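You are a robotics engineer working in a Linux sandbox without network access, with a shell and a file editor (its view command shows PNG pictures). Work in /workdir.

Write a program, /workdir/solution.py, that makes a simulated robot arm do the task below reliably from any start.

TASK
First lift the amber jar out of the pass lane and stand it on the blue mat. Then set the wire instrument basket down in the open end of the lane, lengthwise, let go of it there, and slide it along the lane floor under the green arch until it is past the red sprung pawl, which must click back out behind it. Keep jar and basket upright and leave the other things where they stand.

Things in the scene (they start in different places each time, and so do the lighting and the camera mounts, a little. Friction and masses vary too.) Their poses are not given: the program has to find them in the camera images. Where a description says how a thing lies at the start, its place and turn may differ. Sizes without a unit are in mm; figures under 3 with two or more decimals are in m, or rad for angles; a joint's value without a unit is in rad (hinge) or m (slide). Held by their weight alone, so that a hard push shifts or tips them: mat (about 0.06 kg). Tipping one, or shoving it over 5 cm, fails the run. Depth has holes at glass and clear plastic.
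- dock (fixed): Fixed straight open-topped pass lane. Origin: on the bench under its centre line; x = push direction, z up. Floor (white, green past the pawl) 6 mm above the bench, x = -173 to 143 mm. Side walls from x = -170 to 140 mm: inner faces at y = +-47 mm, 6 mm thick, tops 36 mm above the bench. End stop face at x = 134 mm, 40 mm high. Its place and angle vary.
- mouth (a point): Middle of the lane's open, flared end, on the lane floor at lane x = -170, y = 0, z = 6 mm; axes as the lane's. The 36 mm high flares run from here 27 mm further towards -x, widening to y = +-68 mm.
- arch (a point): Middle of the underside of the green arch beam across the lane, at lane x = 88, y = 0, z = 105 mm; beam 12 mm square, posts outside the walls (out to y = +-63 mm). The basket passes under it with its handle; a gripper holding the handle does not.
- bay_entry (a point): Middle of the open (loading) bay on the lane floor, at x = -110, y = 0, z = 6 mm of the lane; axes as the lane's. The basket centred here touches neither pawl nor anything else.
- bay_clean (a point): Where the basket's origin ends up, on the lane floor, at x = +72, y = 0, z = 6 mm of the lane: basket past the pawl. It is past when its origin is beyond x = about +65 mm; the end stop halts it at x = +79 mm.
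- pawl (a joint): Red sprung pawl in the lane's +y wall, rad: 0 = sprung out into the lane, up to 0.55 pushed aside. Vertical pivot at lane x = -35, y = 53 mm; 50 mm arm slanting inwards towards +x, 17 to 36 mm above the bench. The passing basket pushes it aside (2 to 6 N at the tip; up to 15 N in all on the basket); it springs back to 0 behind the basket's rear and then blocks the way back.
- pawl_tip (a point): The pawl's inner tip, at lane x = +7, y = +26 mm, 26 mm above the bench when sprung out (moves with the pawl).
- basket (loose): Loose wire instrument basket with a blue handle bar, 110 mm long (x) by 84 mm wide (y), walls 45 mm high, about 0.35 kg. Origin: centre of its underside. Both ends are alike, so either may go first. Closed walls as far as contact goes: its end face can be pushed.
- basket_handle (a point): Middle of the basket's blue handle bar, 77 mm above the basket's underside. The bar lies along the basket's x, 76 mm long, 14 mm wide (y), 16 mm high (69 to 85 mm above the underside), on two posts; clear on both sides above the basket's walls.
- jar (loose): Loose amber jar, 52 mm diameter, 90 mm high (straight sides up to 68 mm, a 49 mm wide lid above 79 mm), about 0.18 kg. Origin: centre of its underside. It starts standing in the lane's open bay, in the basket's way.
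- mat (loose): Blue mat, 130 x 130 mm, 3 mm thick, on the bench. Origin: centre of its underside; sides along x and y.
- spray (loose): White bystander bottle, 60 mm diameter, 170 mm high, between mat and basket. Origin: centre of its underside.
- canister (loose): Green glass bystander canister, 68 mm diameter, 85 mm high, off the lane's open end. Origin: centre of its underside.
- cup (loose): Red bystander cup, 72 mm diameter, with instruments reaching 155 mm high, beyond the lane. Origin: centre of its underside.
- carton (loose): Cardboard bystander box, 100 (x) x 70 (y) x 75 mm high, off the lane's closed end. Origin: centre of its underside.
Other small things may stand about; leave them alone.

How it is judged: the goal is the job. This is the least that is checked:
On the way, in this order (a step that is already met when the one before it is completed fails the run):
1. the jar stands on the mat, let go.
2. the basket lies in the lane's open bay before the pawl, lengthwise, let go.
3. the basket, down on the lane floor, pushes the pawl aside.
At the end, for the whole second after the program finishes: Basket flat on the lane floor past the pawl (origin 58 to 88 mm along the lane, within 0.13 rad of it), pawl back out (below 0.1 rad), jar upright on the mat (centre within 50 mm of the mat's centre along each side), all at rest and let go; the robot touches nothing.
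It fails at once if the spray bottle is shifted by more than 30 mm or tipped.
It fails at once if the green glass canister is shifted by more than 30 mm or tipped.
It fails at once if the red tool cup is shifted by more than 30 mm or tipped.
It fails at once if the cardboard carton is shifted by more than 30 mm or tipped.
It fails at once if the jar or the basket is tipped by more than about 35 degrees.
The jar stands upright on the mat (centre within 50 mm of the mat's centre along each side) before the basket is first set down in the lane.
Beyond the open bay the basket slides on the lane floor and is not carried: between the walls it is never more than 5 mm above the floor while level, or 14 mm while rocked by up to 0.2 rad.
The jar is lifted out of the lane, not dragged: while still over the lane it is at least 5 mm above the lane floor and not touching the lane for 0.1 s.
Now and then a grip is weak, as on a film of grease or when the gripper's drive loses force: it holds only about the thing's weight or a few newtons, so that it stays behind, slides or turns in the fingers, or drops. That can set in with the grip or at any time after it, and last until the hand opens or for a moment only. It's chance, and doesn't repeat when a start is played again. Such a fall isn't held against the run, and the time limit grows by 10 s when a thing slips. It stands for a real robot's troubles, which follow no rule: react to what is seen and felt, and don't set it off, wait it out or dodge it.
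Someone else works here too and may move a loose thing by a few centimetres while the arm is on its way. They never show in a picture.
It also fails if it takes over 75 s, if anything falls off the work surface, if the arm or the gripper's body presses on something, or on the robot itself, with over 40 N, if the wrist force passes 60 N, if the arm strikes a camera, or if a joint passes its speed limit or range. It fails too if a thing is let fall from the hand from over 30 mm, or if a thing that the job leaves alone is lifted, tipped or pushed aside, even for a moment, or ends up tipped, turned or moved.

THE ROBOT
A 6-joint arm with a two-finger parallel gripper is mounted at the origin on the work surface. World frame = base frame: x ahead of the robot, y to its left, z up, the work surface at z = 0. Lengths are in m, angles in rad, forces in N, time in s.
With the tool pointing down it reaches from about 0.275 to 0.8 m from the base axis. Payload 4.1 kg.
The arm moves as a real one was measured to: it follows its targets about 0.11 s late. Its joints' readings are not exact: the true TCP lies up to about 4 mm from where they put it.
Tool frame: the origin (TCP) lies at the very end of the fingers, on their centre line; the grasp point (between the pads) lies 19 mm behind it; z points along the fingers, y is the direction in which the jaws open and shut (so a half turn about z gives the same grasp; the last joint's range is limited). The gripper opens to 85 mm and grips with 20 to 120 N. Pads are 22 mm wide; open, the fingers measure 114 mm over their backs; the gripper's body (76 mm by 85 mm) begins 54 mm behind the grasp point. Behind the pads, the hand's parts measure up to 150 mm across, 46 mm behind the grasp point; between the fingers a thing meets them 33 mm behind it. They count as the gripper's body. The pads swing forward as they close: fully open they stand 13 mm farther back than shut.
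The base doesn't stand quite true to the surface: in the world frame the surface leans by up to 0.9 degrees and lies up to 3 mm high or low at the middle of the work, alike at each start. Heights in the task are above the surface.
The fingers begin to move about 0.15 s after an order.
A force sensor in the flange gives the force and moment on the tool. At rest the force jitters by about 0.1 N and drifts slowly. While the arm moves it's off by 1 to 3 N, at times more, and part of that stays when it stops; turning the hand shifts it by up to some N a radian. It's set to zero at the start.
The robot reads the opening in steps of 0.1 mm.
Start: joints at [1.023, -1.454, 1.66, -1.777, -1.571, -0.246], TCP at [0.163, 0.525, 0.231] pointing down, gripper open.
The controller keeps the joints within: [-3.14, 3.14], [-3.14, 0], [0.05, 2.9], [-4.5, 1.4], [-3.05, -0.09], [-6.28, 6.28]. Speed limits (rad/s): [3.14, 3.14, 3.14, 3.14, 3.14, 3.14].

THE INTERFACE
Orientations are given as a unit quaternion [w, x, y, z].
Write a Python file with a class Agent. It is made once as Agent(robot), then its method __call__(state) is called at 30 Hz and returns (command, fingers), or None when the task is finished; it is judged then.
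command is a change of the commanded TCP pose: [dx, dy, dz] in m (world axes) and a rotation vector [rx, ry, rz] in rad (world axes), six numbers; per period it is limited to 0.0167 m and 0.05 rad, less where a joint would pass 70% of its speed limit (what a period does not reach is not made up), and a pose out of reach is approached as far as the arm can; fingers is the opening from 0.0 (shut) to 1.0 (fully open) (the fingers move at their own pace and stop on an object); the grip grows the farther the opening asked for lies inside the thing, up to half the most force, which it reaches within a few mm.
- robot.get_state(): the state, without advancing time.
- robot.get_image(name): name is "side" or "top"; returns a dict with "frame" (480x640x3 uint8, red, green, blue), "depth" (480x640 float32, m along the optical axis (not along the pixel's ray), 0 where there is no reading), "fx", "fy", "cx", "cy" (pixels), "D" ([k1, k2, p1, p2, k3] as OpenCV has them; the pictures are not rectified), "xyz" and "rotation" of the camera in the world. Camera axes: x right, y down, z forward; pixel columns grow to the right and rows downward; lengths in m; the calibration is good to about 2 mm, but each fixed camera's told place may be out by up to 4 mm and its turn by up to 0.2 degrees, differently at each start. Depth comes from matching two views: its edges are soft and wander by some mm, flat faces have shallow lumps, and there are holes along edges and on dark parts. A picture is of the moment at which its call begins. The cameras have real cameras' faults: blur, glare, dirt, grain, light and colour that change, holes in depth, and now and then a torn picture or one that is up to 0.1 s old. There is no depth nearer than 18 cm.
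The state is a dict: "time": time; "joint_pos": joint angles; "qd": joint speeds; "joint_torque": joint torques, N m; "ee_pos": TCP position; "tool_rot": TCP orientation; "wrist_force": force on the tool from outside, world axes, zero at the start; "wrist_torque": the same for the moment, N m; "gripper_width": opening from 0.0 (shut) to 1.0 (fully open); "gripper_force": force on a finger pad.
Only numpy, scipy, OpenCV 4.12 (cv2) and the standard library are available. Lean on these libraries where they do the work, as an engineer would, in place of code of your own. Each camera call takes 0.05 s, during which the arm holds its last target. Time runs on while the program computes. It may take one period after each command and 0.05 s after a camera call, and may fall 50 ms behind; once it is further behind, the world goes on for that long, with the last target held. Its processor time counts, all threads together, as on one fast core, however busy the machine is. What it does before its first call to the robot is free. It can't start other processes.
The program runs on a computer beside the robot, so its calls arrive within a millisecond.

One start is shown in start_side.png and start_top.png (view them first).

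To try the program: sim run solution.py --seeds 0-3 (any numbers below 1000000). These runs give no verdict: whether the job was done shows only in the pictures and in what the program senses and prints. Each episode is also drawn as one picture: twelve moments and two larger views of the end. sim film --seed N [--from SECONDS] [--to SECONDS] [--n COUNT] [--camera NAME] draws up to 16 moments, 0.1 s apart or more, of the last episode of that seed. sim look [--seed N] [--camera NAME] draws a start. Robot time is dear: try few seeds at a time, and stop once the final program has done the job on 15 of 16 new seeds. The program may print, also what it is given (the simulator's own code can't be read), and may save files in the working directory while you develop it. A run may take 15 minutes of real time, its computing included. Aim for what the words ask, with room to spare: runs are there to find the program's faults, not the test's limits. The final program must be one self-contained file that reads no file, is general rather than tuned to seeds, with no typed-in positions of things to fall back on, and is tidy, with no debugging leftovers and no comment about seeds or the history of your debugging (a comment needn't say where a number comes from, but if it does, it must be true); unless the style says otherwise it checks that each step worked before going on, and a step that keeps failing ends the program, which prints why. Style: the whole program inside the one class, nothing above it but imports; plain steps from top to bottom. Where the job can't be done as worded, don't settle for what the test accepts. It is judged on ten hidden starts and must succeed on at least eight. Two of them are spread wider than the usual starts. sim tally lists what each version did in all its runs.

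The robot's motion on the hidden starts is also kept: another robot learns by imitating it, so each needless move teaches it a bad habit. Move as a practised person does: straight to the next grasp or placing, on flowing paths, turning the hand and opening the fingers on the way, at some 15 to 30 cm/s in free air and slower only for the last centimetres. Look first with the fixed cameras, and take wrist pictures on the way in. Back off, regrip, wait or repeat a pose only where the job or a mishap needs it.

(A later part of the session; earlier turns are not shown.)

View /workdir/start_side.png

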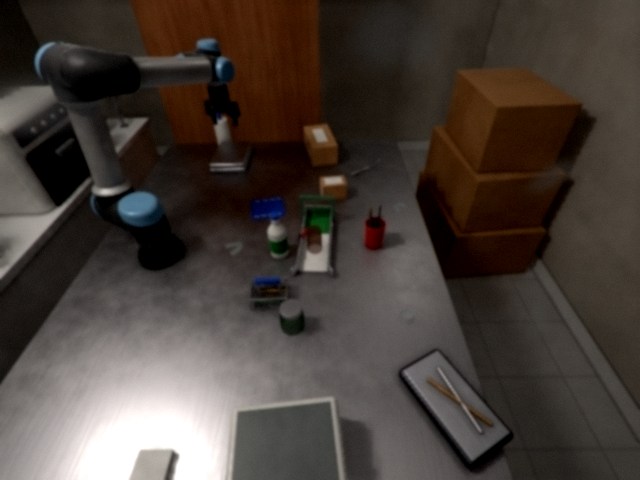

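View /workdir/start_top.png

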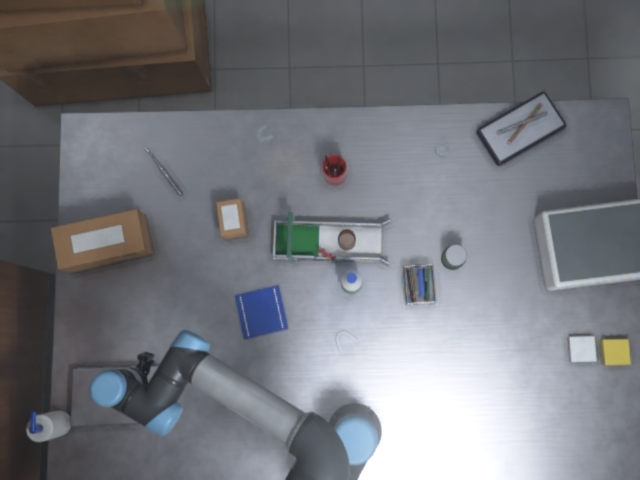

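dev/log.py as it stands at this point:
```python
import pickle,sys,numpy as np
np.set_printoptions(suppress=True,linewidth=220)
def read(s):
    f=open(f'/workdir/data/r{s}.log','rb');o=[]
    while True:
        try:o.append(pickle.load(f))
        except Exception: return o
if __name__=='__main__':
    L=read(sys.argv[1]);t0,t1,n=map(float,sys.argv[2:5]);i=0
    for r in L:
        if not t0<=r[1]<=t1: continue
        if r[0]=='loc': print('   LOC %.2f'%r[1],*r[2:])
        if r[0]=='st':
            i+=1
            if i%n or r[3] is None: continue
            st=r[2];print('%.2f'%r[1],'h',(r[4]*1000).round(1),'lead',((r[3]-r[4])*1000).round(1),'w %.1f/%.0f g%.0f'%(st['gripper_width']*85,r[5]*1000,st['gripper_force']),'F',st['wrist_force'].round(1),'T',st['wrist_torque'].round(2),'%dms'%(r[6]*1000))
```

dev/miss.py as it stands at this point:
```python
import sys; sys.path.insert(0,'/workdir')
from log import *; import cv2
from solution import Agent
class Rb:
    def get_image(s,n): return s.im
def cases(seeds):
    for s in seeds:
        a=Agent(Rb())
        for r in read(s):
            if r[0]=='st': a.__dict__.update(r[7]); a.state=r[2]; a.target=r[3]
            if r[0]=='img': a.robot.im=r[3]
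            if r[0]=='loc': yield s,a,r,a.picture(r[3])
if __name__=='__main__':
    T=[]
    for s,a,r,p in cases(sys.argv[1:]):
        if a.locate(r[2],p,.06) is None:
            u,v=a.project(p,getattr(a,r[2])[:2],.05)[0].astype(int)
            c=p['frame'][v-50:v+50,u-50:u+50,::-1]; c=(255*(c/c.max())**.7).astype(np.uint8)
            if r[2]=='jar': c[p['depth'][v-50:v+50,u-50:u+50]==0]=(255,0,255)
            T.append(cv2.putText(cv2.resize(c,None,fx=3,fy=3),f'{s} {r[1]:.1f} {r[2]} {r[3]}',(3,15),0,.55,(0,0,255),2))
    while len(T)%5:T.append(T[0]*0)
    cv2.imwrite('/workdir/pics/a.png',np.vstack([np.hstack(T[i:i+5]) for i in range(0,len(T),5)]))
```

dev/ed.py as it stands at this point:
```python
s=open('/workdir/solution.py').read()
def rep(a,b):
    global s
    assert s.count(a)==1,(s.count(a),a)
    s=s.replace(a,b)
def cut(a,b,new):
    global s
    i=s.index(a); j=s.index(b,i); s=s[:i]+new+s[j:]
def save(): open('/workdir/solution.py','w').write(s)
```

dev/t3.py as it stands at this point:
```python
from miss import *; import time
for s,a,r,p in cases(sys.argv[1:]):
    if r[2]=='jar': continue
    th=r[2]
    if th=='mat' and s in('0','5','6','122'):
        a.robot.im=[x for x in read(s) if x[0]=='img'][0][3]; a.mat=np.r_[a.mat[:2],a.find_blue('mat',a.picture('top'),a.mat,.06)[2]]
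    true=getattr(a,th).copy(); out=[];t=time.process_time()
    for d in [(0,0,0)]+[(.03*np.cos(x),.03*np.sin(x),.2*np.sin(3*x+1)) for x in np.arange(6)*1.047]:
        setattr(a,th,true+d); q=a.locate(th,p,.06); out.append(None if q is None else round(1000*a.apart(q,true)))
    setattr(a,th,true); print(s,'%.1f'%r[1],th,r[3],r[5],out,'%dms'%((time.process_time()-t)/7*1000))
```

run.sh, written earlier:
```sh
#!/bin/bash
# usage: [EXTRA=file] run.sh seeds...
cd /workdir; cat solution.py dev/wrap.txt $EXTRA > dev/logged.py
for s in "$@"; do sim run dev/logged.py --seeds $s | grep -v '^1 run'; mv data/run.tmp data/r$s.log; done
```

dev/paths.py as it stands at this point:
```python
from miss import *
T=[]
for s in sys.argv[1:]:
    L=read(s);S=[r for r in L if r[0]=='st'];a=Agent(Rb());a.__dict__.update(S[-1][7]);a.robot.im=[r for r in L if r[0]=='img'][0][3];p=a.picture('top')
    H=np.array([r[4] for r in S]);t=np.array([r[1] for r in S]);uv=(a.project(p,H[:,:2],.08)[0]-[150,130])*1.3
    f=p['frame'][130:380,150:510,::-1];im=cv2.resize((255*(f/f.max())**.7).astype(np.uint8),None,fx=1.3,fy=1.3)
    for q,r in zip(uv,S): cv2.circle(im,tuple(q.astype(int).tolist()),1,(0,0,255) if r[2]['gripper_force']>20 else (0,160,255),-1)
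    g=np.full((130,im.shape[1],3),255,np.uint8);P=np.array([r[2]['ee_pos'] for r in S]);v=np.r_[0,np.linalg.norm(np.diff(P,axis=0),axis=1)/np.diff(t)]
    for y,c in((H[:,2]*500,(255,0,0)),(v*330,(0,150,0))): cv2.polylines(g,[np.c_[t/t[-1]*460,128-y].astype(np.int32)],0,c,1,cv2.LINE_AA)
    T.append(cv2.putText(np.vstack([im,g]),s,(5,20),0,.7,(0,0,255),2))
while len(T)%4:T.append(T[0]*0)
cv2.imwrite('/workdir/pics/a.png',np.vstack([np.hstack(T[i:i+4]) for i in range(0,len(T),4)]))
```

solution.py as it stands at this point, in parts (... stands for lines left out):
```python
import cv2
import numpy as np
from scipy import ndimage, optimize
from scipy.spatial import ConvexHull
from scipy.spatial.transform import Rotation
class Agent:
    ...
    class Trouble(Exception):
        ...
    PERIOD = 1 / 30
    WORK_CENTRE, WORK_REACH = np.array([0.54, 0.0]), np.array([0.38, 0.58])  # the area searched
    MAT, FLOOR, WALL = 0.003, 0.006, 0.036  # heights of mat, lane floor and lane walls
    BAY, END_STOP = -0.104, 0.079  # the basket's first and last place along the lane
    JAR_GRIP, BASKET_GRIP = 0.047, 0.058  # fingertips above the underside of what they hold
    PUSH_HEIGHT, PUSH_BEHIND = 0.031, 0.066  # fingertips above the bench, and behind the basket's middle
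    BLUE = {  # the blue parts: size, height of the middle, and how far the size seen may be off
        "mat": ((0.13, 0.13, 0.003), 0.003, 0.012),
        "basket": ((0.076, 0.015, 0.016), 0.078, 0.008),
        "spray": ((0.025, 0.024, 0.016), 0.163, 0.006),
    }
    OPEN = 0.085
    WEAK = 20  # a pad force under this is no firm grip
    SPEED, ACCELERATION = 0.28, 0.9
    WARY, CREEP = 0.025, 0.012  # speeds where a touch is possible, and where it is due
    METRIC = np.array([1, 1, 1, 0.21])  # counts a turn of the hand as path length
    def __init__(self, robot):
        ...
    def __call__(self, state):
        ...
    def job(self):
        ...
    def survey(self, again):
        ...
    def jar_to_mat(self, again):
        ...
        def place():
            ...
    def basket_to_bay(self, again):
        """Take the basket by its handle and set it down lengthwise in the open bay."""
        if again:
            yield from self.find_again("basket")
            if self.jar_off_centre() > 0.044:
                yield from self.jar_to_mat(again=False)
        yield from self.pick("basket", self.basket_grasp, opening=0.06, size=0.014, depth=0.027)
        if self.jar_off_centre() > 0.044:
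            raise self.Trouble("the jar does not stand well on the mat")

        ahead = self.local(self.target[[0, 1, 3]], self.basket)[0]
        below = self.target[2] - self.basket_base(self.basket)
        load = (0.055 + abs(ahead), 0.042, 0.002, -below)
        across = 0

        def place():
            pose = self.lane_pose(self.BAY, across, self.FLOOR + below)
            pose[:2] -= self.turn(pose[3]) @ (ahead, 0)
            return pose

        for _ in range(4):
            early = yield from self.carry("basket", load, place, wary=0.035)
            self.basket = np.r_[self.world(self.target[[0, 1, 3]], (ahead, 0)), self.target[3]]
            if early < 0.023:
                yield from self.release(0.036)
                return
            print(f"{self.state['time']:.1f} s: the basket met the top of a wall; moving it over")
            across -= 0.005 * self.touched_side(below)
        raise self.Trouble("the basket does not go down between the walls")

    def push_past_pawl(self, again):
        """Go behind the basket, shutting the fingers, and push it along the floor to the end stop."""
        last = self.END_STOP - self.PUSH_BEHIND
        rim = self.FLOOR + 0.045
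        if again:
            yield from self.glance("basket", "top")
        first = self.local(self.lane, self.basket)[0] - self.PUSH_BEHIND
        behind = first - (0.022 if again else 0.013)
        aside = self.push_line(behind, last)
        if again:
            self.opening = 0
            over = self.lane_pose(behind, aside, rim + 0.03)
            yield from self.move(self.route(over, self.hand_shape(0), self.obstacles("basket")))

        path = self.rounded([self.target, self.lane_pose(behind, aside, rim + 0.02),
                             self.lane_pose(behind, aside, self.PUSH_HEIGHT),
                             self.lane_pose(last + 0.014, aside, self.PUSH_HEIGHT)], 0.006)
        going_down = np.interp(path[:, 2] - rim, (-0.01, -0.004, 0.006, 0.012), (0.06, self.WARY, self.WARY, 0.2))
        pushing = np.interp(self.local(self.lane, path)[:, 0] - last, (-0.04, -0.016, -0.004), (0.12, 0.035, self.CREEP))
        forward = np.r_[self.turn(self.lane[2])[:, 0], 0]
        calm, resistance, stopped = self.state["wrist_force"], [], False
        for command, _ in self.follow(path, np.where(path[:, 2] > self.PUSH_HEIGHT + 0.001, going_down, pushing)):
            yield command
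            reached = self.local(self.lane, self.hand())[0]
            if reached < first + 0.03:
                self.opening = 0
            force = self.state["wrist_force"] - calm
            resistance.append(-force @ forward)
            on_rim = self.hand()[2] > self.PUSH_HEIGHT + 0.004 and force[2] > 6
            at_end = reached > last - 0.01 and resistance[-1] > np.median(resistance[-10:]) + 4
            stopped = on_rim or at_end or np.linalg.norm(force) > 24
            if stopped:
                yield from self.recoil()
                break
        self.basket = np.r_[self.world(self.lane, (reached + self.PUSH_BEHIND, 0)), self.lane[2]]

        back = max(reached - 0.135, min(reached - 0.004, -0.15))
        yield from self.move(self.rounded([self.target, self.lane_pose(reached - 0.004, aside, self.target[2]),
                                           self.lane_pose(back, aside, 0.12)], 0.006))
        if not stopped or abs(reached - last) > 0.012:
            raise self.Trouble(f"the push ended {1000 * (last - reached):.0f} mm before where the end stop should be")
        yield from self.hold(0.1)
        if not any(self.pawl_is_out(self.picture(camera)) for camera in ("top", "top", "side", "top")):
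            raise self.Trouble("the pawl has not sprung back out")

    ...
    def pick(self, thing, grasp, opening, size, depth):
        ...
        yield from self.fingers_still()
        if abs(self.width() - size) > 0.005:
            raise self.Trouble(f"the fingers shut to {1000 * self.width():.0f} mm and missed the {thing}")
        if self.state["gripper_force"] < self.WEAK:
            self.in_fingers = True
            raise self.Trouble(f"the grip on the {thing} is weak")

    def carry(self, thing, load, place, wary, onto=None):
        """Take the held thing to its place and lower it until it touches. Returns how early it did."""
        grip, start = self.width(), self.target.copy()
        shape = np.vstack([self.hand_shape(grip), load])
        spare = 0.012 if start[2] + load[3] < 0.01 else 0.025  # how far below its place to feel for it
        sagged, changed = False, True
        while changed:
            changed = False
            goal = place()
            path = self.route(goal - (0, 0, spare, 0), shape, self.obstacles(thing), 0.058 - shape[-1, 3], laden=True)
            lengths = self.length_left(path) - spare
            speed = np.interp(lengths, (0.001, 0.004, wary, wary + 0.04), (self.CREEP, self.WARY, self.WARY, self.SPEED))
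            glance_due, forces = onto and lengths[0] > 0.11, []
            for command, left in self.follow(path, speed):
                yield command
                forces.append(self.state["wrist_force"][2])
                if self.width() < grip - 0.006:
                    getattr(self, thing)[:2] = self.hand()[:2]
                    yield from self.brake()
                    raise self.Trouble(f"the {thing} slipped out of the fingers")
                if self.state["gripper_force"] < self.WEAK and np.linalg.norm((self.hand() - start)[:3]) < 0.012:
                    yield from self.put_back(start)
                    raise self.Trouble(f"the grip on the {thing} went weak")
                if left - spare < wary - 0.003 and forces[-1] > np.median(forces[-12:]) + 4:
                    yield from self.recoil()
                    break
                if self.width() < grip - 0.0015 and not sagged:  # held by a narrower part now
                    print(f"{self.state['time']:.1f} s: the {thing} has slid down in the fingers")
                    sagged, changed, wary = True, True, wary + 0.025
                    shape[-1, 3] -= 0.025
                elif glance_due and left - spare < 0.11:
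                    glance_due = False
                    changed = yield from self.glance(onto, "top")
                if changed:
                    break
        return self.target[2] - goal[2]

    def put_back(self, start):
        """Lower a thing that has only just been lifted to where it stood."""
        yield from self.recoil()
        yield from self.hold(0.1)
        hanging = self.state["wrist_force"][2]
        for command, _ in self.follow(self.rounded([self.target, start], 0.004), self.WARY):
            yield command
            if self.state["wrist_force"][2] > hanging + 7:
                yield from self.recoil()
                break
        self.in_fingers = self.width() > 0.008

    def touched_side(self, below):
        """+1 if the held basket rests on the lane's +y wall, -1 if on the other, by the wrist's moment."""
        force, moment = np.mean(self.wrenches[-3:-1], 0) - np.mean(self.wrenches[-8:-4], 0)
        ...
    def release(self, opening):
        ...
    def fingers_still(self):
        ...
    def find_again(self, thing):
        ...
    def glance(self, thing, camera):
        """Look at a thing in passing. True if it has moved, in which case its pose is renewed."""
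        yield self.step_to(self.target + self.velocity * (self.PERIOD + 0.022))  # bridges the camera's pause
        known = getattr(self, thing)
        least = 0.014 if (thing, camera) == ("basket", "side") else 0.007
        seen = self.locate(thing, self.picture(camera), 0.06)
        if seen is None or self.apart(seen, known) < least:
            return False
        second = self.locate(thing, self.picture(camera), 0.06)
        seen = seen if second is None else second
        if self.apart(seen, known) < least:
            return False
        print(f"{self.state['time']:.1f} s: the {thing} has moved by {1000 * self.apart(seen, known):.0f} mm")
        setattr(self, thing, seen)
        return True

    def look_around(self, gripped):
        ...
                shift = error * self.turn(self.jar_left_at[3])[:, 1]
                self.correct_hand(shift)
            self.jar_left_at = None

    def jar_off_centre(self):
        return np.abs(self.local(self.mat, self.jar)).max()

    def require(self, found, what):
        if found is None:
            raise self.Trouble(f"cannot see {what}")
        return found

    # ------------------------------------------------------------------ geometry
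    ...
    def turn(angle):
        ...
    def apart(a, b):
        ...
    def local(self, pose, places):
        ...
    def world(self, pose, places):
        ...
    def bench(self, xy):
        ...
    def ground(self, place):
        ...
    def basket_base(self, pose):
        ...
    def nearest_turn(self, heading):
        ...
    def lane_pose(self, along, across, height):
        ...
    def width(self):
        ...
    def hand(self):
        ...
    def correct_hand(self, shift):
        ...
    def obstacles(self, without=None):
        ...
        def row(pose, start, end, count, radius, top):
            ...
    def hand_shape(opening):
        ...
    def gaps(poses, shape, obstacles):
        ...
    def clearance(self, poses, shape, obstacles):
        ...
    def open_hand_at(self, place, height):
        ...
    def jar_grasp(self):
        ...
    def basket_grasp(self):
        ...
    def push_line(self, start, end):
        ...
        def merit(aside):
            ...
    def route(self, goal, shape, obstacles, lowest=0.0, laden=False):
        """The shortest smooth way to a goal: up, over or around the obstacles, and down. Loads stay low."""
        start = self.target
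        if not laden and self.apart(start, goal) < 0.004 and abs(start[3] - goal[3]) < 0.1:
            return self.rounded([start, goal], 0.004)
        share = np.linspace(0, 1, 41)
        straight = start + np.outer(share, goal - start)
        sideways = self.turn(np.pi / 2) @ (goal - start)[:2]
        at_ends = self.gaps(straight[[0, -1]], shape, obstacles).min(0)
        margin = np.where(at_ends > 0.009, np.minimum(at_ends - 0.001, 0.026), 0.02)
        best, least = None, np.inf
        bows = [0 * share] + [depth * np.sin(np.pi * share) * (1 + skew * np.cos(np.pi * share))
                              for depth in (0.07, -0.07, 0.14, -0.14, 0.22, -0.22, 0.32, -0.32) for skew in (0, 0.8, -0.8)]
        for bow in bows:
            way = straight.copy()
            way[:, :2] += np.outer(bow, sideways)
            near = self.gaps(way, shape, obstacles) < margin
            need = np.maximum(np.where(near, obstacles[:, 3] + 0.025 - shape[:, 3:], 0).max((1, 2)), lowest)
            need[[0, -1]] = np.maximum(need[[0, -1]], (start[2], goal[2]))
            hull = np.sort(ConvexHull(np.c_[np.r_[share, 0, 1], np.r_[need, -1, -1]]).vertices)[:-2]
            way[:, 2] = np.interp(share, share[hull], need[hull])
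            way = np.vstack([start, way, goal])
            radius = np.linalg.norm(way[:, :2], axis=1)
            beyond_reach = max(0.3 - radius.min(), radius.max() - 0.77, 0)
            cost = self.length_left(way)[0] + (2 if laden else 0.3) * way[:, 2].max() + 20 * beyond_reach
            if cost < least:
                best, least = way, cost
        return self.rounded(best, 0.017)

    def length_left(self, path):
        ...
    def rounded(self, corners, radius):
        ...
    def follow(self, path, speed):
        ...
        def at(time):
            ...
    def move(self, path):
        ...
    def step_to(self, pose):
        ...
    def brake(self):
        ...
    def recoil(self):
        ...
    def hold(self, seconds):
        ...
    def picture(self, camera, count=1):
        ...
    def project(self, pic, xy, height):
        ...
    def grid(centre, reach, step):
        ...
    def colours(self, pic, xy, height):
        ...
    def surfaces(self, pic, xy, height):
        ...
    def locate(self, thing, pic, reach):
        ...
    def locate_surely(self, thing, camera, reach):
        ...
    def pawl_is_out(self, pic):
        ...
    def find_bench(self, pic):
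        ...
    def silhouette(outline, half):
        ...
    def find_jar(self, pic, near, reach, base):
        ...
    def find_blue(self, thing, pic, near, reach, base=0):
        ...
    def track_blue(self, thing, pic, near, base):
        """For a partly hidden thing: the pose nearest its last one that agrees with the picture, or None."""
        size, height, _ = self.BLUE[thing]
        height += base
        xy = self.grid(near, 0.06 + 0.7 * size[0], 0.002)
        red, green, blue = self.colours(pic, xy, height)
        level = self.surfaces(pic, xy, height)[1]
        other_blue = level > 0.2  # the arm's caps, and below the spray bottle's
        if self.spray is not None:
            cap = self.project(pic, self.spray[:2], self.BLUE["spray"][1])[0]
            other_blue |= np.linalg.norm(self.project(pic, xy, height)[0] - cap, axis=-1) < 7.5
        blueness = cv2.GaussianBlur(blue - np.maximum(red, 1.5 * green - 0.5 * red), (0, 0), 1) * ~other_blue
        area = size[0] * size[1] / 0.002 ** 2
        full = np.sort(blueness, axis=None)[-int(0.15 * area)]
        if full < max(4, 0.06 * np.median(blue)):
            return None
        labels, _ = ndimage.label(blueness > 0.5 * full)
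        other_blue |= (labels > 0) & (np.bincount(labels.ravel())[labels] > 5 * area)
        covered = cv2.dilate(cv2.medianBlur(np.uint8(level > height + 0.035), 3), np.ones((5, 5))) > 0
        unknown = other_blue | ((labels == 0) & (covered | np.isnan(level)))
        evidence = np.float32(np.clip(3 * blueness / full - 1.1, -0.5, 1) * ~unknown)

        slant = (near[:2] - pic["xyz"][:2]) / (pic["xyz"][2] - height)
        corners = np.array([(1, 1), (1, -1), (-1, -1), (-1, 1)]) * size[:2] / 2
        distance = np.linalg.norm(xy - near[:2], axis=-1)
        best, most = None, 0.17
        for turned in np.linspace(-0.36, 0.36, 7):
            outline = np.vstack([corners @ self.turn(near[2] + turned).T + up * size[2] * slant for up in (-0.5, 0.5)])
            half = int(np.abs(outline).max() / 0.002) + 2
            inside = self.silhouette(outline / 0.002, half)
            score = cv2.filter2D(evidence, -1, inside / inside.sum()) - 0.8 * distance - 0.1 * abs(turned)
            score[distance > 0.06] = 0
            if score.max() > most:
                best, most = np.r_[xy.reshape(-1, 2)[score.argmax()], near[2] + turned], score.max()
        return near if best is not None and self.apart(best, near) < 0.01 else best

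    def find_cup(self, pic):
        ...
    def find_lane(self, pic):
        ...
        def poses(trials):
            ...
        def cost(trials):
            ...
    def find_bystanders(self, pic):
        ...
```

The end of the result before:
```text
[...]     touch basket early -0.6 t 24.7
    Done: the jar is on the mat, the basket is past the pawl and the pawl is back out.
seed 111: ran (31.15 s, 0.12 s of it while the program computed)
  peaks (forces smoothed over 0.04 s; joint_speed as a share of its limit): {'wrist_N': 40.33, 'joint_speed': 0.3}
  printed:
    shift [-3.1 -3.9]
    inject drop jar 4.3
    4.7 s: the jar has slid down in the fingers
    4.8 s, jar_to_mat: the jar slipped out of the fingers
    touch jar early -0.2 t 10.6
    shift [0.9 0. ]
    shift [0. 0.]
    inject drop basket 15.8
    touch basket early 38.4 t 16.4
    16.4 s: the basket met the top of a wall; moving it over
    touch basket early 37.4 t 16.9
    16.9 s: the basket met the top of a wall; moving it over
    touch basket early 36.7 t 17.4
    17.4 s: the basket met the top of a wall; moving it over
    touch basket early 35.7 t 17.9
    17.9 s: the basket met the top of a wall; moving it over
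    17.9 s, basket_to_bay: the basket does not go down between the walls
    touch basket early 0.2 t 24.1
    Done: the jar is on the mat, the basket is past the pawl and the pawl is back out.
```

```bash
cd /workdir; python3 dev/log.py 4 9 99 9999; python3 dev/log.py 4 13.9 15.6 4;echo; python3 dev/log.py 111 15.7 17.1 1; python3 dev/log.py 111 17.8 99 9999;  python3 dev/log.py 108 5 99 9999; cd dev; cat > t5.py <<'E'
from miss import *
T=[]
for s,a,r,p in cases(['4','111']):
    if r[2]=='basket' and r[1]>(9 if s=='4' else 17):
        u,v=a.project(p,a.basket[:2],.05)[0].astype(int);c=p['frame'][v-40:v+40,u-40:u+40,::-1]; c=(255*(c/c.max())**.7).astype(np.uint8)
        T.append(cv2.putText(cv2.resize(c,None,fx=4,fy=4),f'{s} {r[1]:.1f} {r[3]}',(3,15),0,.55,(0,0,255),2))
while len(T)%5:T.append(T[0]*0)
cv2.imwrite('/workdir/pics/a.png',np.vstack([np.hstack(T[i:i+5]) for i in range(0,len(T),5)]))
E
python3 t5.py
```

View /workdir/pics/a.png

```text
   LOC 10.14 basket top [28.6  4.   3.3] 0.094 0.146
   LOC 10.14 basket top [29.5  2.7 17.1] 0.094 0.146
   LOC 10.51 basket side [ -28.   24. -240.] 0.017 0.115
   LOC 10.51 basket side [-20.  14.   0.] 0.017 0.115
   LOC 10.71 basket side [0. 0. 0.] 0.02 0.103
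   LOC 11.39 mat top [-0.5  0.2 -5.7] 0.423 0.06
   LOC 11.39 jar top [-3.3 -0.6] 0.423 0.06
   LOC 17.38 basket top [  0. -12.   0.] 0.07 0.117
   LOC 17.38 basket top [  0. -12.   0.] 0.07 0.117
14.01 h [ 603.8 -139.3   99.4 1364.6] lead [ 1.   0.1 -3.1 -3.5] w 12.9/0 g60 F [ 0.2  0.5 -3.6] T [ 0.12 -0.07 -0.  ] 0ms
14.14 h [ 604.5 -139.    95.7 1361.4] lead [ 0.6 -0.  -2.8 -1.6] w 12.9/0 g60 F [ 0.7  0.4 -4.2] T [ 0.1  -0.05  0.  ] 0ms
14.28 h [ 604.7 -138.9   92.4 1359.8] lead [ 0.6 -0.1 -2.8 -1. ] w 12.9/0 g59 F [-0.9  0.3 -4.3] T [0.17 0.27 0.  ] 0ms
14.41 h [ 604.8 -138.8   89.  1359. ] lead [ 0.6 -0.1 -2.7 -0.6] w 12.9/0 g59 F [-0.8  0.1 -3.9] T [0.22 0.47 0.03] 0ms
14.54 h [ 604.9 -138.7   85.7 1358.4] lead [ 0.6 -0.2 -2.7 -0.4] w 12.9/0 g60 F [-2.4  0.3 -3.6] T [0.25 0.64 0.05] 0ms
14.68 h [ 605.  -138.6   82.3 1358.1] lead [ 0.6 -0.2 -2.7 -0.3] w 12.9/0 g60 F [-2.6  1.  -3.9] T [0.29 0.76 0.05] 0ms
14.81 h [ 605.  -138.6   79.  1357.8] lead [ 0.6 -0.2 -2.7 -0.2] w 12.9/0 g60 F [-2.8 -0.1 -3.4] T [0.3  0.86 0.06] 0ms
14.94 h [ 605.  -138.6   75.6 1357.7] lead [ 0.6 -0.2 -2.6 -0.2] w 12.9/0 g60 F [-3.2  0.2 -4.2] T [0.32 0.95 0.08] 0ms
15.07 h [ 605.  -138.6   72.3 1357.6] lead [ 0.6 -0.3 -2.6 -0.1] w 12.9/0 g60 F [-3.5  0.4 -4. ] T [0.34 1.04 0.08] 0ms
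15.21 h [ 605.  -138.6   68.9 1357.6] lead [ 0.6 -0.3 -2.3 -0.1] w 12.9/0 g60 F [-2.9  0.8 -3.8] T [0.36 1.08 0.08] 0ms
15.34 h [ 604.9 -138.5   65.9 1357.6] lead [ 0.7 -0.3 -1.4 -0.1] w 12.9/0 g60 F [-3.   0.4 -3.4] T [0.36 1.08 0.07] 0ms
15.47 h [ 604.8 -138.5   64.7 1357.7] lead [ 0.1 -0.   0.1 -0.1] w 12.9/36 g60 F [-4.8  1.5  2.9] T [0.34 1.41 0.08] 0ms

15.72 h [ 536.5 -115.8  115.7 1411.9] lead [18.9 29.8  0.3 77.6] w 12.9/0 g59 F [ 0.4  0.9 -2.7] T [-0.   -0.01 -0.  ] 0ms
15.75 h [ 541.1 -108.7  115.7 1430.6] lead [18.9 29.8  0.3 77.6] w 12.9/0 g59 F [-0.2  0.8 -3.6] T [-0.  0.  0.] 0ms
15.78 h [ 545.6 -101.5  115.7 1449.3] lead [18.9 29.8  0.3 77.6] w 12.9/0 g59 F [-0.  -0.1 -5. ] T [ 0.   -0.01 -0.01] 0ms
15.82 h [ 550.1  -94.4  115.7 1468. ] lead [18.8 29.8  0.3 77.4] w 12.9/0 g59 F [ 0.2  0.7 -4. ] T [ 0.01 -0.01 -0.  ] 0ms
15.85 h [ 554.6  -87.2  115.7 1486.7] lead [18.4 29.1  0.1 75.7] w 12.9/0 g59 F [-0.7  1.1 -3.6] T [-0.01 -0.01 -0.  ] 0ms
15.88 h [ 559.2  -80.1  115.7 1505.3] lead [17.5 27.7 -0.2 71.9] w 12.9/0 g59 F [-1.1  1.3 -2.9] T [ 0.01 -0.02  0.  ] 0ms
15.92 h [ 563.6  -73.   115.6 1523.7] lead [16.2 25.5 -1.  66.4] w 12.9/0 g59 F [ 0.6  1.7 -3.9] T [ 0.08 -0.05 -0.  ] 0ms
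15.95 h [ 567.9  -66.3  115.6 1541.3] lead [14.4 22.8 -2.3 59.4] w 12.9/0 g59 F [ 0.1  0.5 -4.4] T [ 0.14 -0.09 -0.01] 0ms
15.98 h [ 571.8  -60.   115.3 1557.6] lead [12.4 19.6 -4.  51.1] w 14.4/0 g0 F [0.4 1.3 1.4] T [ 0.07  0.   -0.  ] 0ms
16.02 h [ 575.5  -54.4  114.9 1572.3] lead [10.1 16.2 -5.9 42.1] w 15.7/0 g0 F [1.3 2.6 0.2] T [ 0.11 -0.11 -0.01] 0ms
16.05 h [ 578.7  -49.5  114.2 1585. ] lead [ 7.8 12.7 -7.5 32.9] w 16.0/0 g13 F [ 24.3  -8.6 -19.7] T [-1.7  -6.97  0.06] 0ms
16.08 h [ 581.4  -45.4  112.9 1595.6] lead [ 5.7  9.5 -8.2 24.6] w 16.0/0 g2 F [ 0.9  2.5 -3.7] T [ 0.34 -0.77  0.06] 0ms
16.12 h [ 583.3  -42.2  111.1 1603.9] lead [ 4.1  6.8 -8.2 17.8] w 16.0/0 g1 F [ 0.2  1.3 -0.7] T [ 0.17 -0.38  0.02] 0ms
16.15 h [ 584.8  -39.7  109.1 1610.2] lead [ 2.9  4.7 -7.7 12.5] w 16.0/0 g1 F [ 0.3  2.  -0.1] T [ 0.13 -0.34  0.01] 0ms
16.18 h [ 585.8  -38.   107.1 1614.7] lead [ 2.   3.2 -6.8  8.6] w 14.7/0 g13 F [3.6 0.8 6.4] T [ 0.02 -0.97  0.06] 1ms
16.22 h [ 587.2  -37.1  105.9 1617.8] lead [ 0.7  2.5 -6.6  6. ] w 12.0/0 g63 F [ 4.9 -1.1 17.5] T [-0.52 -1.07 -0.01] 0ms
16.25 h [ 588.4  -36.5  105.  1620. ] lead [-0.3  2.  -6.7  4.3] w 11.9/0 g65 F [ 8.5 -2.2 23.5] T [-0.68 -1.78 -0.  ] 0ms
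16.28 h [ 589.3  -36.1  104.2 1621.4] lead [-1.1  1.8 -6.7  3.2] w 11.9/0 g67 F [10.1 -3.2 27.8] T [-0.91 -2.26 -0.01] 0ms
16.32 h [ 590.   -35.9  103.6 1622.4] lead [-1.8  1.7 -6.9  2.5] w 11.9/0 g69 F [12.3 -3.9 31.5] T [-1.04 -2.69 -0.  ] 0ms
16.35 h [ 590.6  -35.7  103.  1623.1] lead [-2.3  1.7 -7.1  2. ] w 11.9/0 g71 F [14.1 -4.3 34. ] T [-1.14 -3.09 -0.01] 0ms
16.38 h [ 591.1  -35.7  102.4 1623.6] lead [ 2.8 -1.6  6.6 -1.5] w 11.9/0 g72 F [15.8 -4.7 37.7] T [-1.22 -3.48 -0.02] 0ms
16.42 h [ 591.5  -35.6  102.  1624. ] lead [-0.5 -0.   0.4 -0.4] w 11.9/0 g74 F [16.8 -4.5 39.3] T [-1.31 -3.9  -0.02] 0ms
16.45 h [ 591.8  -35.8  102.8 1623.8] lead [-0.6  0.3  0.2  0. ] w 11.9/0 g69 F [ 4.5  0.3 20.6] T [ 0.03 -0.63 -0.01] 6ms
16.48 h [ 592.   -35.9  103.9 1623.5] lead [-0.4  0.8  0.3  0.8] w 11.9/0 g62 F [ 4.4  0.5 15.2] T [ 0.04 -0.99 -0.02] 0ms
16.52 h [ 592.3  -36.   104.4 1623.5] lead [-0.1  1.4  0.8  1.6] w 11.9/0 g61 F [ 4.   0.5 12.4] T [-0.02 -0.81 -0.02] 0ms
16.55 h [ 592.3  -35.8  104.5 1623.7] lead [ 0.4  1.7 -0.1  2.1] w 11.9/0 g61 F [ 2.9 -0.9 10.4] T [-0.34 -0.64 -0.01] 0ms
16.58 h [ 592.2  -35.6  104.8 1624. ] lead [ 0.7  1.8 -2.   2.2] w 11.7/0 g60 F [ 1.5 -0.1  7.3] T [-0.25 -0.25  0.01] 0ms
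16.62 h [ 592.4  -35.2  105.  1624.5] lead [ 0.8  1.6 -3.7  2. ] w 11.7/0 g59 F [1.7 0.2 5.7] T [-0.14 -0.27  0.01] 0ms
16.65 h [ 592.8  -34.8  104.9 1625. ] lead [ 0.5  1.3 -4.8  1.6] w 11.7/0 g60 F [ 2.9 -0.4  6.9] T [-0.22 -0.47  0.01] 0ms
16.68 h [ 593.3  -34.5  104.5 1625.5] lead [ 0.   1.1 -5.3  1.2] w 11.7/0 g61 F [ 4.1 -1.3 10.3] T [-0.48 -0.93  0.02] 0ms
16.72 h [ 593.8  -34.4  103.8 1625.9] lead [-0.5  1.  -5.5  0.9] w 11.7/0 g63 F [ 6.9 -1.7 14.3] T [-0.66 -1.48  0.02] 0ms
16.75 h [ 594.4  -34.3  103.1 1626.1] lead [-1.   1.  -5.7  0.7] w 11.7/0 g65 F [ 8.8 -2.3 18.5] T [-0.74 -2.01  0.01] 0ms
16.78 h [ 594.9  -34.3  102.5 1626.3] lead [-1.5  1.  -5.9  0.6] w 11.7/0 g66 F [10.7 -2.2 22.4] T [-0.73 -2.49  0.01] 0ms
16.82 h [ 595.4  -34.2  102.  1626.4] lead [-1.9  1.  -6.2  0.5] w 11.7/0 g68 F [12.5 -2.3 24.9] T [-0.68 -2.92  0.  ] 0ms
16.85 h [ 595.8  -34.2  101.4 1626.5] lead [ 2.3 -0.9  5.7 -0.4] w 11.7/0 g69 F [14.3 -1.8 27.7] T [-0.62 -3.35  0.  ] 0ms
16.88 h [ 596.2  -34.2  101.  1626.6] lead [-0.4 -0.   0.4 -0.1] w 11.7/0 g71 F [15.4 -1.8 29.5] T [-0.58 -3.82 -0.01] 0ms
16.92 h [ 596.5  -34.3  101.6 1626.5] lead [-0.5  0.2  0.4  0. ] w 11.7/0 g66 F [ 3.9 -0.9 15.1] T [-0.22 -0.67 -0.01] 5ms
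16.95 h [ 596.5  -34.4  102.5 1626.4] lead [-0.1  0.5  0.8  0.2] w 11.7/0 g62 F [ 3.2  0.5 10.2] T [ 0.02 -0.52 -0.02] 0ms
16.98 h [ 596.7  -34.4  102.9 1626.4] lead [0.2 0.8 1.7 0.4] w 11.7/0 g61 F [3.3 0.4 8.8] T [-0.   -0.5  -0.01] 0ms
17.02 h [ 596.7  -34.3  103.1 1626.6] lead [0.8 0.9 1.4 0.4] w 11.7/0 g61 F [1.5 0.3 6.7] T [-0.17 -0.25 -0.01] 0ms
17.05 h [ 596.6  -34.2  103.5 1626.6] lead [ 1.2  1.  -0.5  0.5] w 11.7/0 g59 F [0.8 0.8 4.6] T [-0.07 -0.05  0.01] 0ms
17.08 h [ 596.8  -34.   103.9 1626.7] lead [ 1.2  0.9 -2.4  0.4] w 11.7/0 g58 F [0.8 0.8 2.3] T [-0.03 -0.11 -0.01] 0ms
   LOC 18.58 basket side [-20.  -2.   0.] 0.0 0.125
   LOC 18.58 basket side [-20. -16.   0.] 0.0 0.125
   LOC 18.58 basket side [-19.1  -7.4   7.5] 0.0 0.125
   LOC 18.58 basket side [-19.   -7.4   6.1] 0.0 0.125
   LOC 19.82 basket top [-21.    1.5   3.7] 0.168 0.2
   LOC 19.82 basket top [-20.9   1.9  -2.8] 0.168 0.2
   LOC 20.35 basket top [-0.   0.1 -1.5] 0.103 0.167
   LOC 20.73 basket side [0. 0. 0.] 0.019 0.124
   LOC 21.38 mat top [-0.5 -0.8 -3.1] 0.353 0.067
   LOC 21.38 jar top [0. 0.] 0.352 0.067
   LOC 6.23 jar side None 0.02 0.124
   LOC 6.23 jar side [ 27.3 -12.9] 0.02 0.124
   LOC 6.23 jar side [ 27.  -11.7] 0.02 0.124
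   LOC 7.42 jar top [ 28.5 -12. ] 0.157 0.2
   LOC 7.42 jar top [ 28.5 -12. ] 0.157 0.2
   LOC 7.88 jar top [0.6 0. ] 0.098 0.176
   LOC 8.23 jar side [-2.1 -0.9] 0.018 0.129
   LOC 9.02 mat top [0. 0. 0.] 0.191 0.049
   LOC 9.02 basket top [ 0.1  0.2 -5.7] 0.515 0.049
   LOC 10.37 mat top [0. 0. 0.] 0.082 0.105
   LOC 14.52 basket top [0. 0. 0.] 0.116 0.135
   LOC 14.90 basket side [0. 0. 0.] 0.024 0.114
   LOC 15.58 mat top [-1.6 -0.5 -8.7] 0.571 0.06
   LOC 15.58 jar top [-0.3 -0.9] 0.571 0.06
   LOC 17.90 basket side [-31.  -18.8  57.8] 0.02 0.125
   LOC 17.90 basket side [-30.8 -19.1  60.1] 0.02 0.125
   LOC 19.03 basket top [-33.  -24.7 124.2] 0.148 0.2
   LOC 19.03 basket top [-33.1 -24.7 127. ] 0.148 0.2
   LOC 19.40 basket top [ 0.3  0.4 -2.1] 0.088 0.182
   LOC 19.78 basket side [0. 0. 0.] 0.017 0.122
   LOC 20.47 mat top [-1.6 -0.6 -8.7] 0.48 0.06
   LOC 20.47 jar top [0. 0.] 0.479 0.06
```

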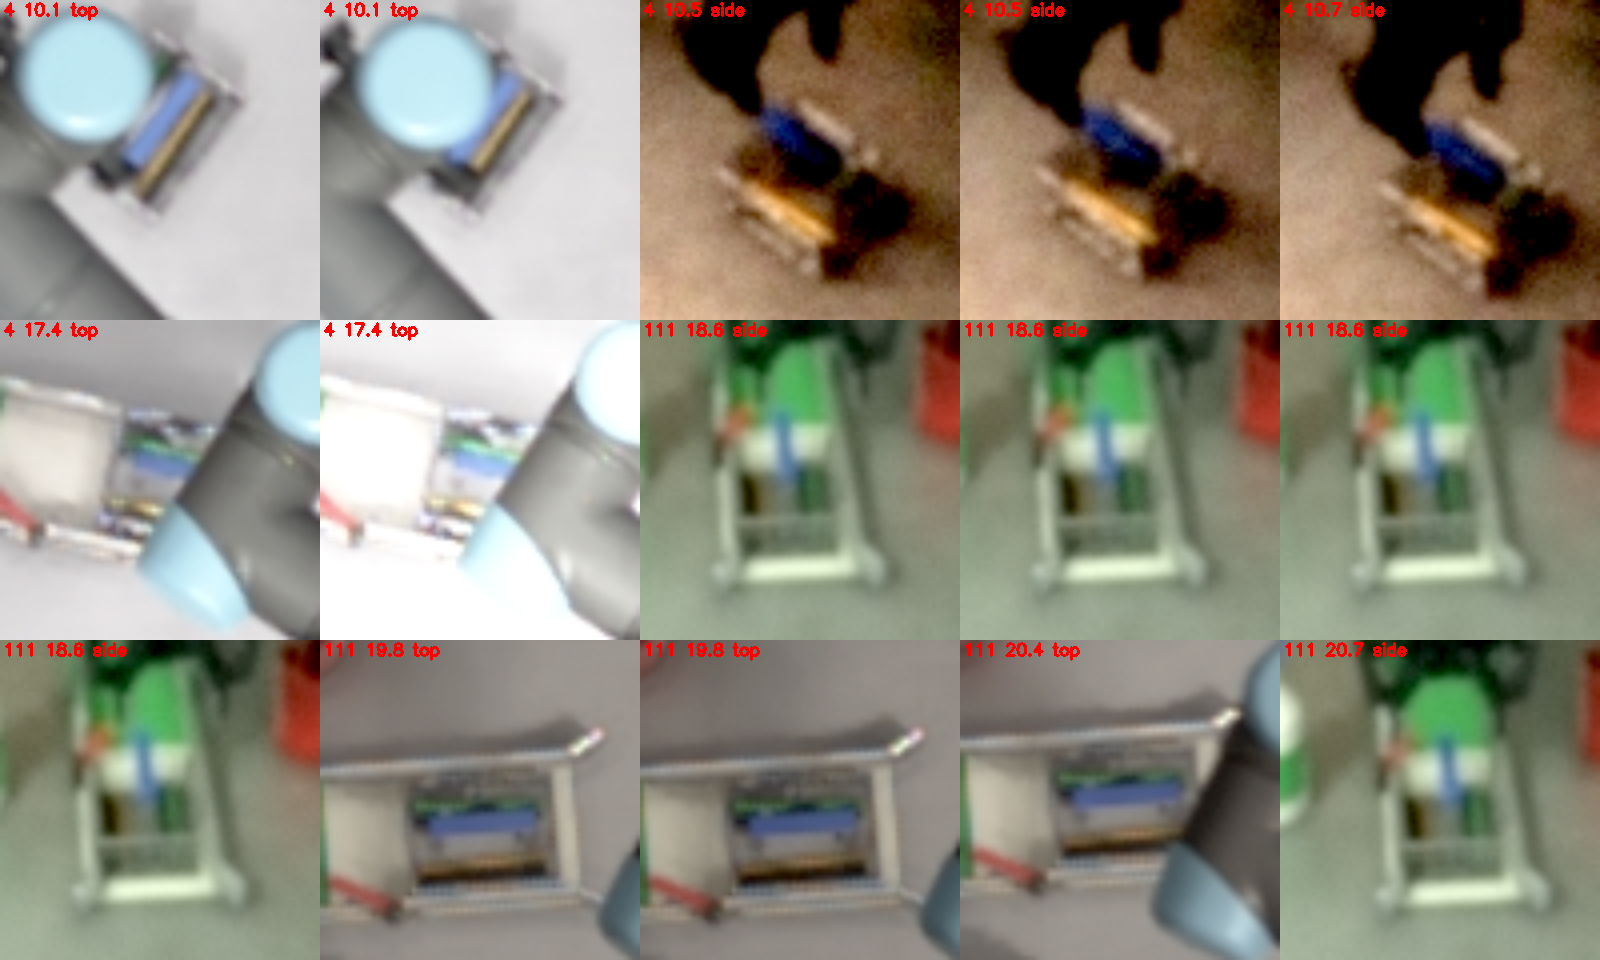

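```bash
cd /workdir/dev; python3 - <<'E'
from ed import *
cut("        other_blue = level > 0.2","        slant = (near[:2]",'''        other_blue = level > 0.2  # the caps of the arm and of the spray bottle
        if self.spray is not None:
            cap = self.project(pic, self.spray[:2], self.BLUE["spray"][1])[0]
            other_blue |= np.linalg.norm(self.project(pic, xy, height)[0] - cap, axis=-1) < 7.5
        light = cv2.GaussianBlur(np.maximum(green, blue), (0, 0), 1)
        dark = 0.2 * np.median(light) + 3
        blueness = cv2.GaussianBlur(blue - np.maximum(red, 1.5 * green - 0.5 * red), (0, 0), 1)
        blueness *= ~other_blue / (light + 2 * dark)
        area = size[0] * size[1] / 0.002 ** 2
        full = np.sort(blueness, axis=None)[-int(0.15 * area)]
        if full < 0.06:
            return None
        labels, _ = ndimage.label(blueness > 0.5 * full)
        other_blue |= (labels > 0) & (np.bincount(labels.ravel())[labels] > 5 * area)
        covered = cv2.dilate(cv2.medianBlur(np.uint8(level > height + 0.035), 3), np.ones((5, 5))) > 0
        unknown = other_blue | (light < dark) | ((labels == 0) & (covered | np.isnan(level)))
        evidence = np.float32(np.clip(3 * blueness / full - 1.1, -0.5, 1) * ~unknown)

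''')
rep("best, most = None, 0.17","best, most, unmoved = None, 0.2, -1")
rep('''            score[distance > 0.06] = 0
''','''            score[distance > 0.06] = 0
            unmoved = max(unmoved, score[distance < 0.005].max())
''')
rep("return near if best is not None and self.apart(best, near) < 0.01 else best",'''convincing = 0.1 if thing == "basket" else 0.015
        return near if best is not None and most < unmoved + convincing else best''')
rep('''        second = self.locate(thing, self.picture(camera), 0.06)
        seen = seen if second is None else second
        if self.apart(seen, known) < least:
            return False
''','''        second = self.locate(thing, self.picture(camera), 0.06)
        if second is not None and self.apart(second, known) < least:
            return False
''')
cut("    def carry(","    def put_back",'''    def carry(self, thing, load, place, wary, onto=None):
        """Take the held thing to its place and lower it until it touches. Returns how early it did."""
        grip, start = self.width(), self.target.copy()
        shape = np.vstack([self.hand_shape(grip), load])
        spare = 0.012 if start[2] + load[3] < 0.01 else 0.025  # how far below its place to feel for it
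        sagged, changed = False, True
        while changed:
            changed = False
            goal = place()
            path = self.route(goal - (0, 0, spare, 0), shape, self.obstacles(thing), 0.062 - shape[-1, 3], laden=True)
            lengths = self.length_left(path) - spare
            speed = np.interp(lengths, (0.001, 0.004, wary, wary + 0.03), (self.CREEP, self.WARY, self.WARY, self.SPEED))
            glance_due, forces = onto and lengths[0] > 0.125, []
            for command, left in self.follow(path, speed):
                yield command
                weak = self.state["gripper_force"] < self.WEAK
                if self.width() < grip - 0.006:
                    getattr(self, thing)[:2] = self.hand()[:2]
                    yield from self.brake()
                    raise self.Trouble(f"the {thing} slipped out of the fingers")
                if weak and self.apart(start, self.picked_from) < 0.02 and self.hand()[2] < start[2] + 0.012 \\
                        and self.apart(start, self.hand()) < 0.003:
                    yield from self.put_back(start)
                    raise self.Trouble(f"the grip on the {thing} went weak")

                forces.append(self.state["wrist_force"])
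                jolt = forces[-1] - np.median(forces[-12:], 0) if len(forces) > 12 else np.zeros(3)
                touched = np.linalg.norm(jolt) > 11 or (jolt[2] > 4 and left - spare < wary - 0.003)
                if touched:
                    yield from self.recoil()
                    if self.apart(self.target, goal) < 0.008:
                        break
                    if sagged:
                        getattr(self, thing)[:2] = self.target[:2]
                        raise self.Trouble(f"the {thing} has caught on something")
                if not sagged and (touched or weak or self.width() < grip - 0.0015) and left - spare > wary:
                    print(f"{self.state['time']:.1f} s: the {thing} may have slid down in the fingers")
                    sagged, changed, wary = True, True, wary + 0.02
                    shape[-1, 3] -= 0 if weak else 0.02
                elif glance_due and left - spare < 0.125:
                    glance_due = False
                    changed = yield from self.glance(onto, "top")
                if changed:
                    break
        return self.target[2] - goal[2]

''')
rep("if not laden and self.apart(start, goal) < 0.004 and abs(start[3] - goal[3]) < 0.1:","if self.apart(start, goal) < 0.003 and abs(start[3] - goal[3]) < 0.03:")
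rep('''                yield from self.jar_to_mat(again=False)
''','''                yield from self.jar_to_mat(again=False)
            if self.basket_in_bay():
                return
''')
rep('''            print(f"{self.state['time']:.1f} s: the basket met the top''','''            if early > 0.036:
                break
            print(f"{self.state['time']:.1f} s: the basket met the top''')
rep('''        behind = first - (0.022 if again else 0.013)
        aside = self.push_line(behind, last)
        if again:
''','''        behind = first - (0.02 if again else 0.014)
        aside = self.push_line(behind, last)
        if self.target[2] > 0.1:  # the fingers are not around the handle
''')
rep('''    def require(''','''    def basket_in_bay(self):
        off = np.abs(self.local(self.lane, self.basket) - (self.BAY, 0))
        return off[0] < 0.012 and off[1] < 0.006 and abs(np.sin(self.basket[2] - self.lane[2])) < 0.07

    def require(''')
save()
E
cat > t3.py <<'E'
from miss import *; import time,collections
C=collections.defaultdict(collections.Counter)
for s in sys.argv[1:]:
  L=read(s);S=[r for r in L if r[0]=='st'];truth={'mat':S[-1][7]['mat']}
  a=Agent(Rb());a.__dict__.update(S[0][7]);a.robot.im=[x for x in L if x[0]=='img'][1][3];truth['basket']=a.find_blue('basket',a.picture('top'),a.basket,.06)
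  if s in('0','5','6','122'): truth['mat'][2]=a.find_blue('mat',a.picture('top'),a.mat,.06)[2]
  for _,a,r,p in cases([s]):
    th=r[2]
    if a.state['gripper_width']<.3: break
    if th=='jar' or r[5]>.25 or r[1]>12: continue
    true=truth[th]; out=[]
    for d in [(0,0,0)]+[(.024*np.cos(x),.024*np.sin(x),.1*np.sin(3*x+1)) for x in np.arange(6)*1.047]:
        setattr(a,th,true+d); q=a.locate(th,p,.06); e=None if q is None else round(1000*a.apart(q,true)); out.append(e)
        C[th,r[3],'moved' if any(d) else 'still']['none' if e is None else 'good' if e<10 else 'kept' if e==24 else 'bad']+=1
    if any(e is None or e>=10 for e in out): print(s,'%.1f'%r[1],th,r[3],r[5],out)
for k in C: print(k,dict(C[k]))
E
python3 t3.py 0 5 6 122 1 3 104 123 129 11 4 9 108 111
cat > x.txt <<'E'

_L = Agent
class Agent(_L):
    def release(s,o):
        if o>.05: return (yield from super().release(o))
        c=s.target+(0,0,.006,0); yield from s.move(s.rounded([s.target,c],.004)); n=s.turn(s.lane[2])[:,1]; hit=[]
        for sg in(1,-1):
            yield from s.hold(.2); T=s.state['wrist_torque']
            for cmd,_ in s.follow(s.rounded([s.target,c+np.r_[sg*.012*n,0,0]],.004),.012):
                yield cmd
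                if np.linalg.norm(s.state['wrist_torque']-T)>.25: break
            hit.append(s.local(s.lane,s.hand())[1]*1000); yield from s.move(s.rounded([s.target,c],.004))
        print('WALLS',np.round(hit,1),'centre',np.mean(hit).round(1),'mat y',s.mat[1].round(2)); yield from super().release(o)
E
EXTRA=dev/x.txt ./run.sh 7 8 10 110 116 | grep -v drawn
```

```text
5 11.0 basket side 0.019 [0, 6, 5, 6, 6, 5, 24]
6 9.7 basket side 0.012 [0, 12, 14, 24, 13, None, 14]
122 4.4 basket top 0.213 [None, None, None, None, None, None, None]
122 6.2 mat top 0.178 [31, 31, 31, 31, 31, 31, 31]
122 10.8 basket top 0.114 [None, None, None, None, None, None, None]
1 5.7 mat top 0.083 [0, 24, 4, 1, 3, 3, 5]
3 10.1 basket side 0.023 [None, None, None, None, None, None, None]
123 6.0 mat top 0.076 [0, 6, 4, 7, 24, 9, 5]
11 4.0 mat top 0.196 [None, None, None, None, None, None, None]
11 5.3 mat top 0.08 [None, None, None, None, None, None, None]
11 10.1 basket side 0.022 [10, 10, 10, 9, 10, 3, 3]
4 10.5 basket side 0.017 [0, 8, 8, 22, 13, 7, 24]
4 10.5 basket side 0.017 [0, 6, 3, 14, 4, 7, 5]
9 6.1 mat top 0.055 [0, 4, 2, 6, 24, 6, 3]
('mat', 'top', 'still') {'good': 19, 'bad': 1, 'none': 2}
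('mat', 'top', 'moved') {'good': 111, 'bad': 6, 'kept': 3, 'none': 12}
('basket', 'top', 'still') {'good': 16, 'none': 2}
('basket', 'top', 'moved') {'good': 96, 'none': 12}
('basket', 'side', 'still') {'good': 12, 'none': 1, 'bad': 1}
('basket', 'side', 'moved') {'good': 64, 'kept': 3, 'bad': 10, 'none': 7}
seed 7: ran (24.77 s, 0.23 s of it while the program computed)
  peaks (forces smoothed over 0.04 s; joint_speed as a share of its limit): {'wrist_N': 12.97, 'joint_speed': 0.43}
  printed:
    shift [ 2.7 -1.2]
    touch jar early 0.4 t 7.7
    shift [-3.9  0.6]
    touch basket early -0.1 t 15.6
    WALLS [ 4.7 -5.4] centre -0.4 mat y 0.28
    Done: the jar is on the mat, the basket is past the pawl and the pawl is back out.
seed 8: ran (22.9 s, 0.23 s of it while the program computed)
  peaks (forces smoothed over 0.04 s; joint_speed as a share of its limit): {'wrist_N': 10.3, 'joint_speed': 0.25}; upsets: ['mat was moved 16 mm at 4.8 s']
  printed:
    shift [0.6 1.6]
    5.1 s: the mat has moved by 16 mm
    touch jar early 0.1 t 6.7
    shift [-1.7 -0.2]
    touch basket early 0.7 t 13.8
    WALLS [ 4.2 -5.1] centre -0.5 mat y -0.17
    Done: the jar is on the mat, the basket is past the pawl and the pawl is back out.
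seed 10: ran (24.52 s, 0.13 s of it while the program computed)
  peaks (forces smoothed over 0.04 s; joint_speed as a share of its limit): {'wrist_N': 12.5, 'joint_speed': 0.43}
  printed:
    shift [ 0.8 -2.8]
    touch jar early 0.5 t 8.0
    shift [-3.5  0.6]
    touch basket early 2.6 t 16.0
    WALLS [ 3.  -6.1] centre -1.5 mat y -0.33
    Done: the jar is on the mat, the basket is past the pawl and the pawl is back out.
seed 110: ran (24.25 s, 0.13 s of it while the program computed)
  peaks (forces smoothed over 0.04 s; joint_speed as a share of its limit): {'wrist_N': 10.91, 'joint_speed': 0.25}
  printed:
    shift [-9.6  0.1]
    touch jar early 0.9 t 7.3
    shift [-4.5  0. ]
    touch basket early 0.9 t 15.2
    WALLS [ 4.5 -5.2] centre -0.4 mat y 0.28
    Done: the jar is on the mat, the basket is past the pawl and the pawl is back out.
seed 116: ran (24.34 s, 0.12 s of it while the program computed)
  peaks (forces smoothed over 0.04 s; joint_speed as a share of its limit): {'wrist_N': 11.0, 'joint_speed': 0.31}
  printed:
    shift [-3.3 -1.6]
    touch jar early 0.4 t 7.6
    shift [-1.5 -0.3]
    touch basket early -0.1 t 15.6
    WALLS [ 3.8 -6.6] centre -1.4 mat y -0.37
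    Done: the jar is on the mat, the basket is past the pawl and the pawl is back out.
```

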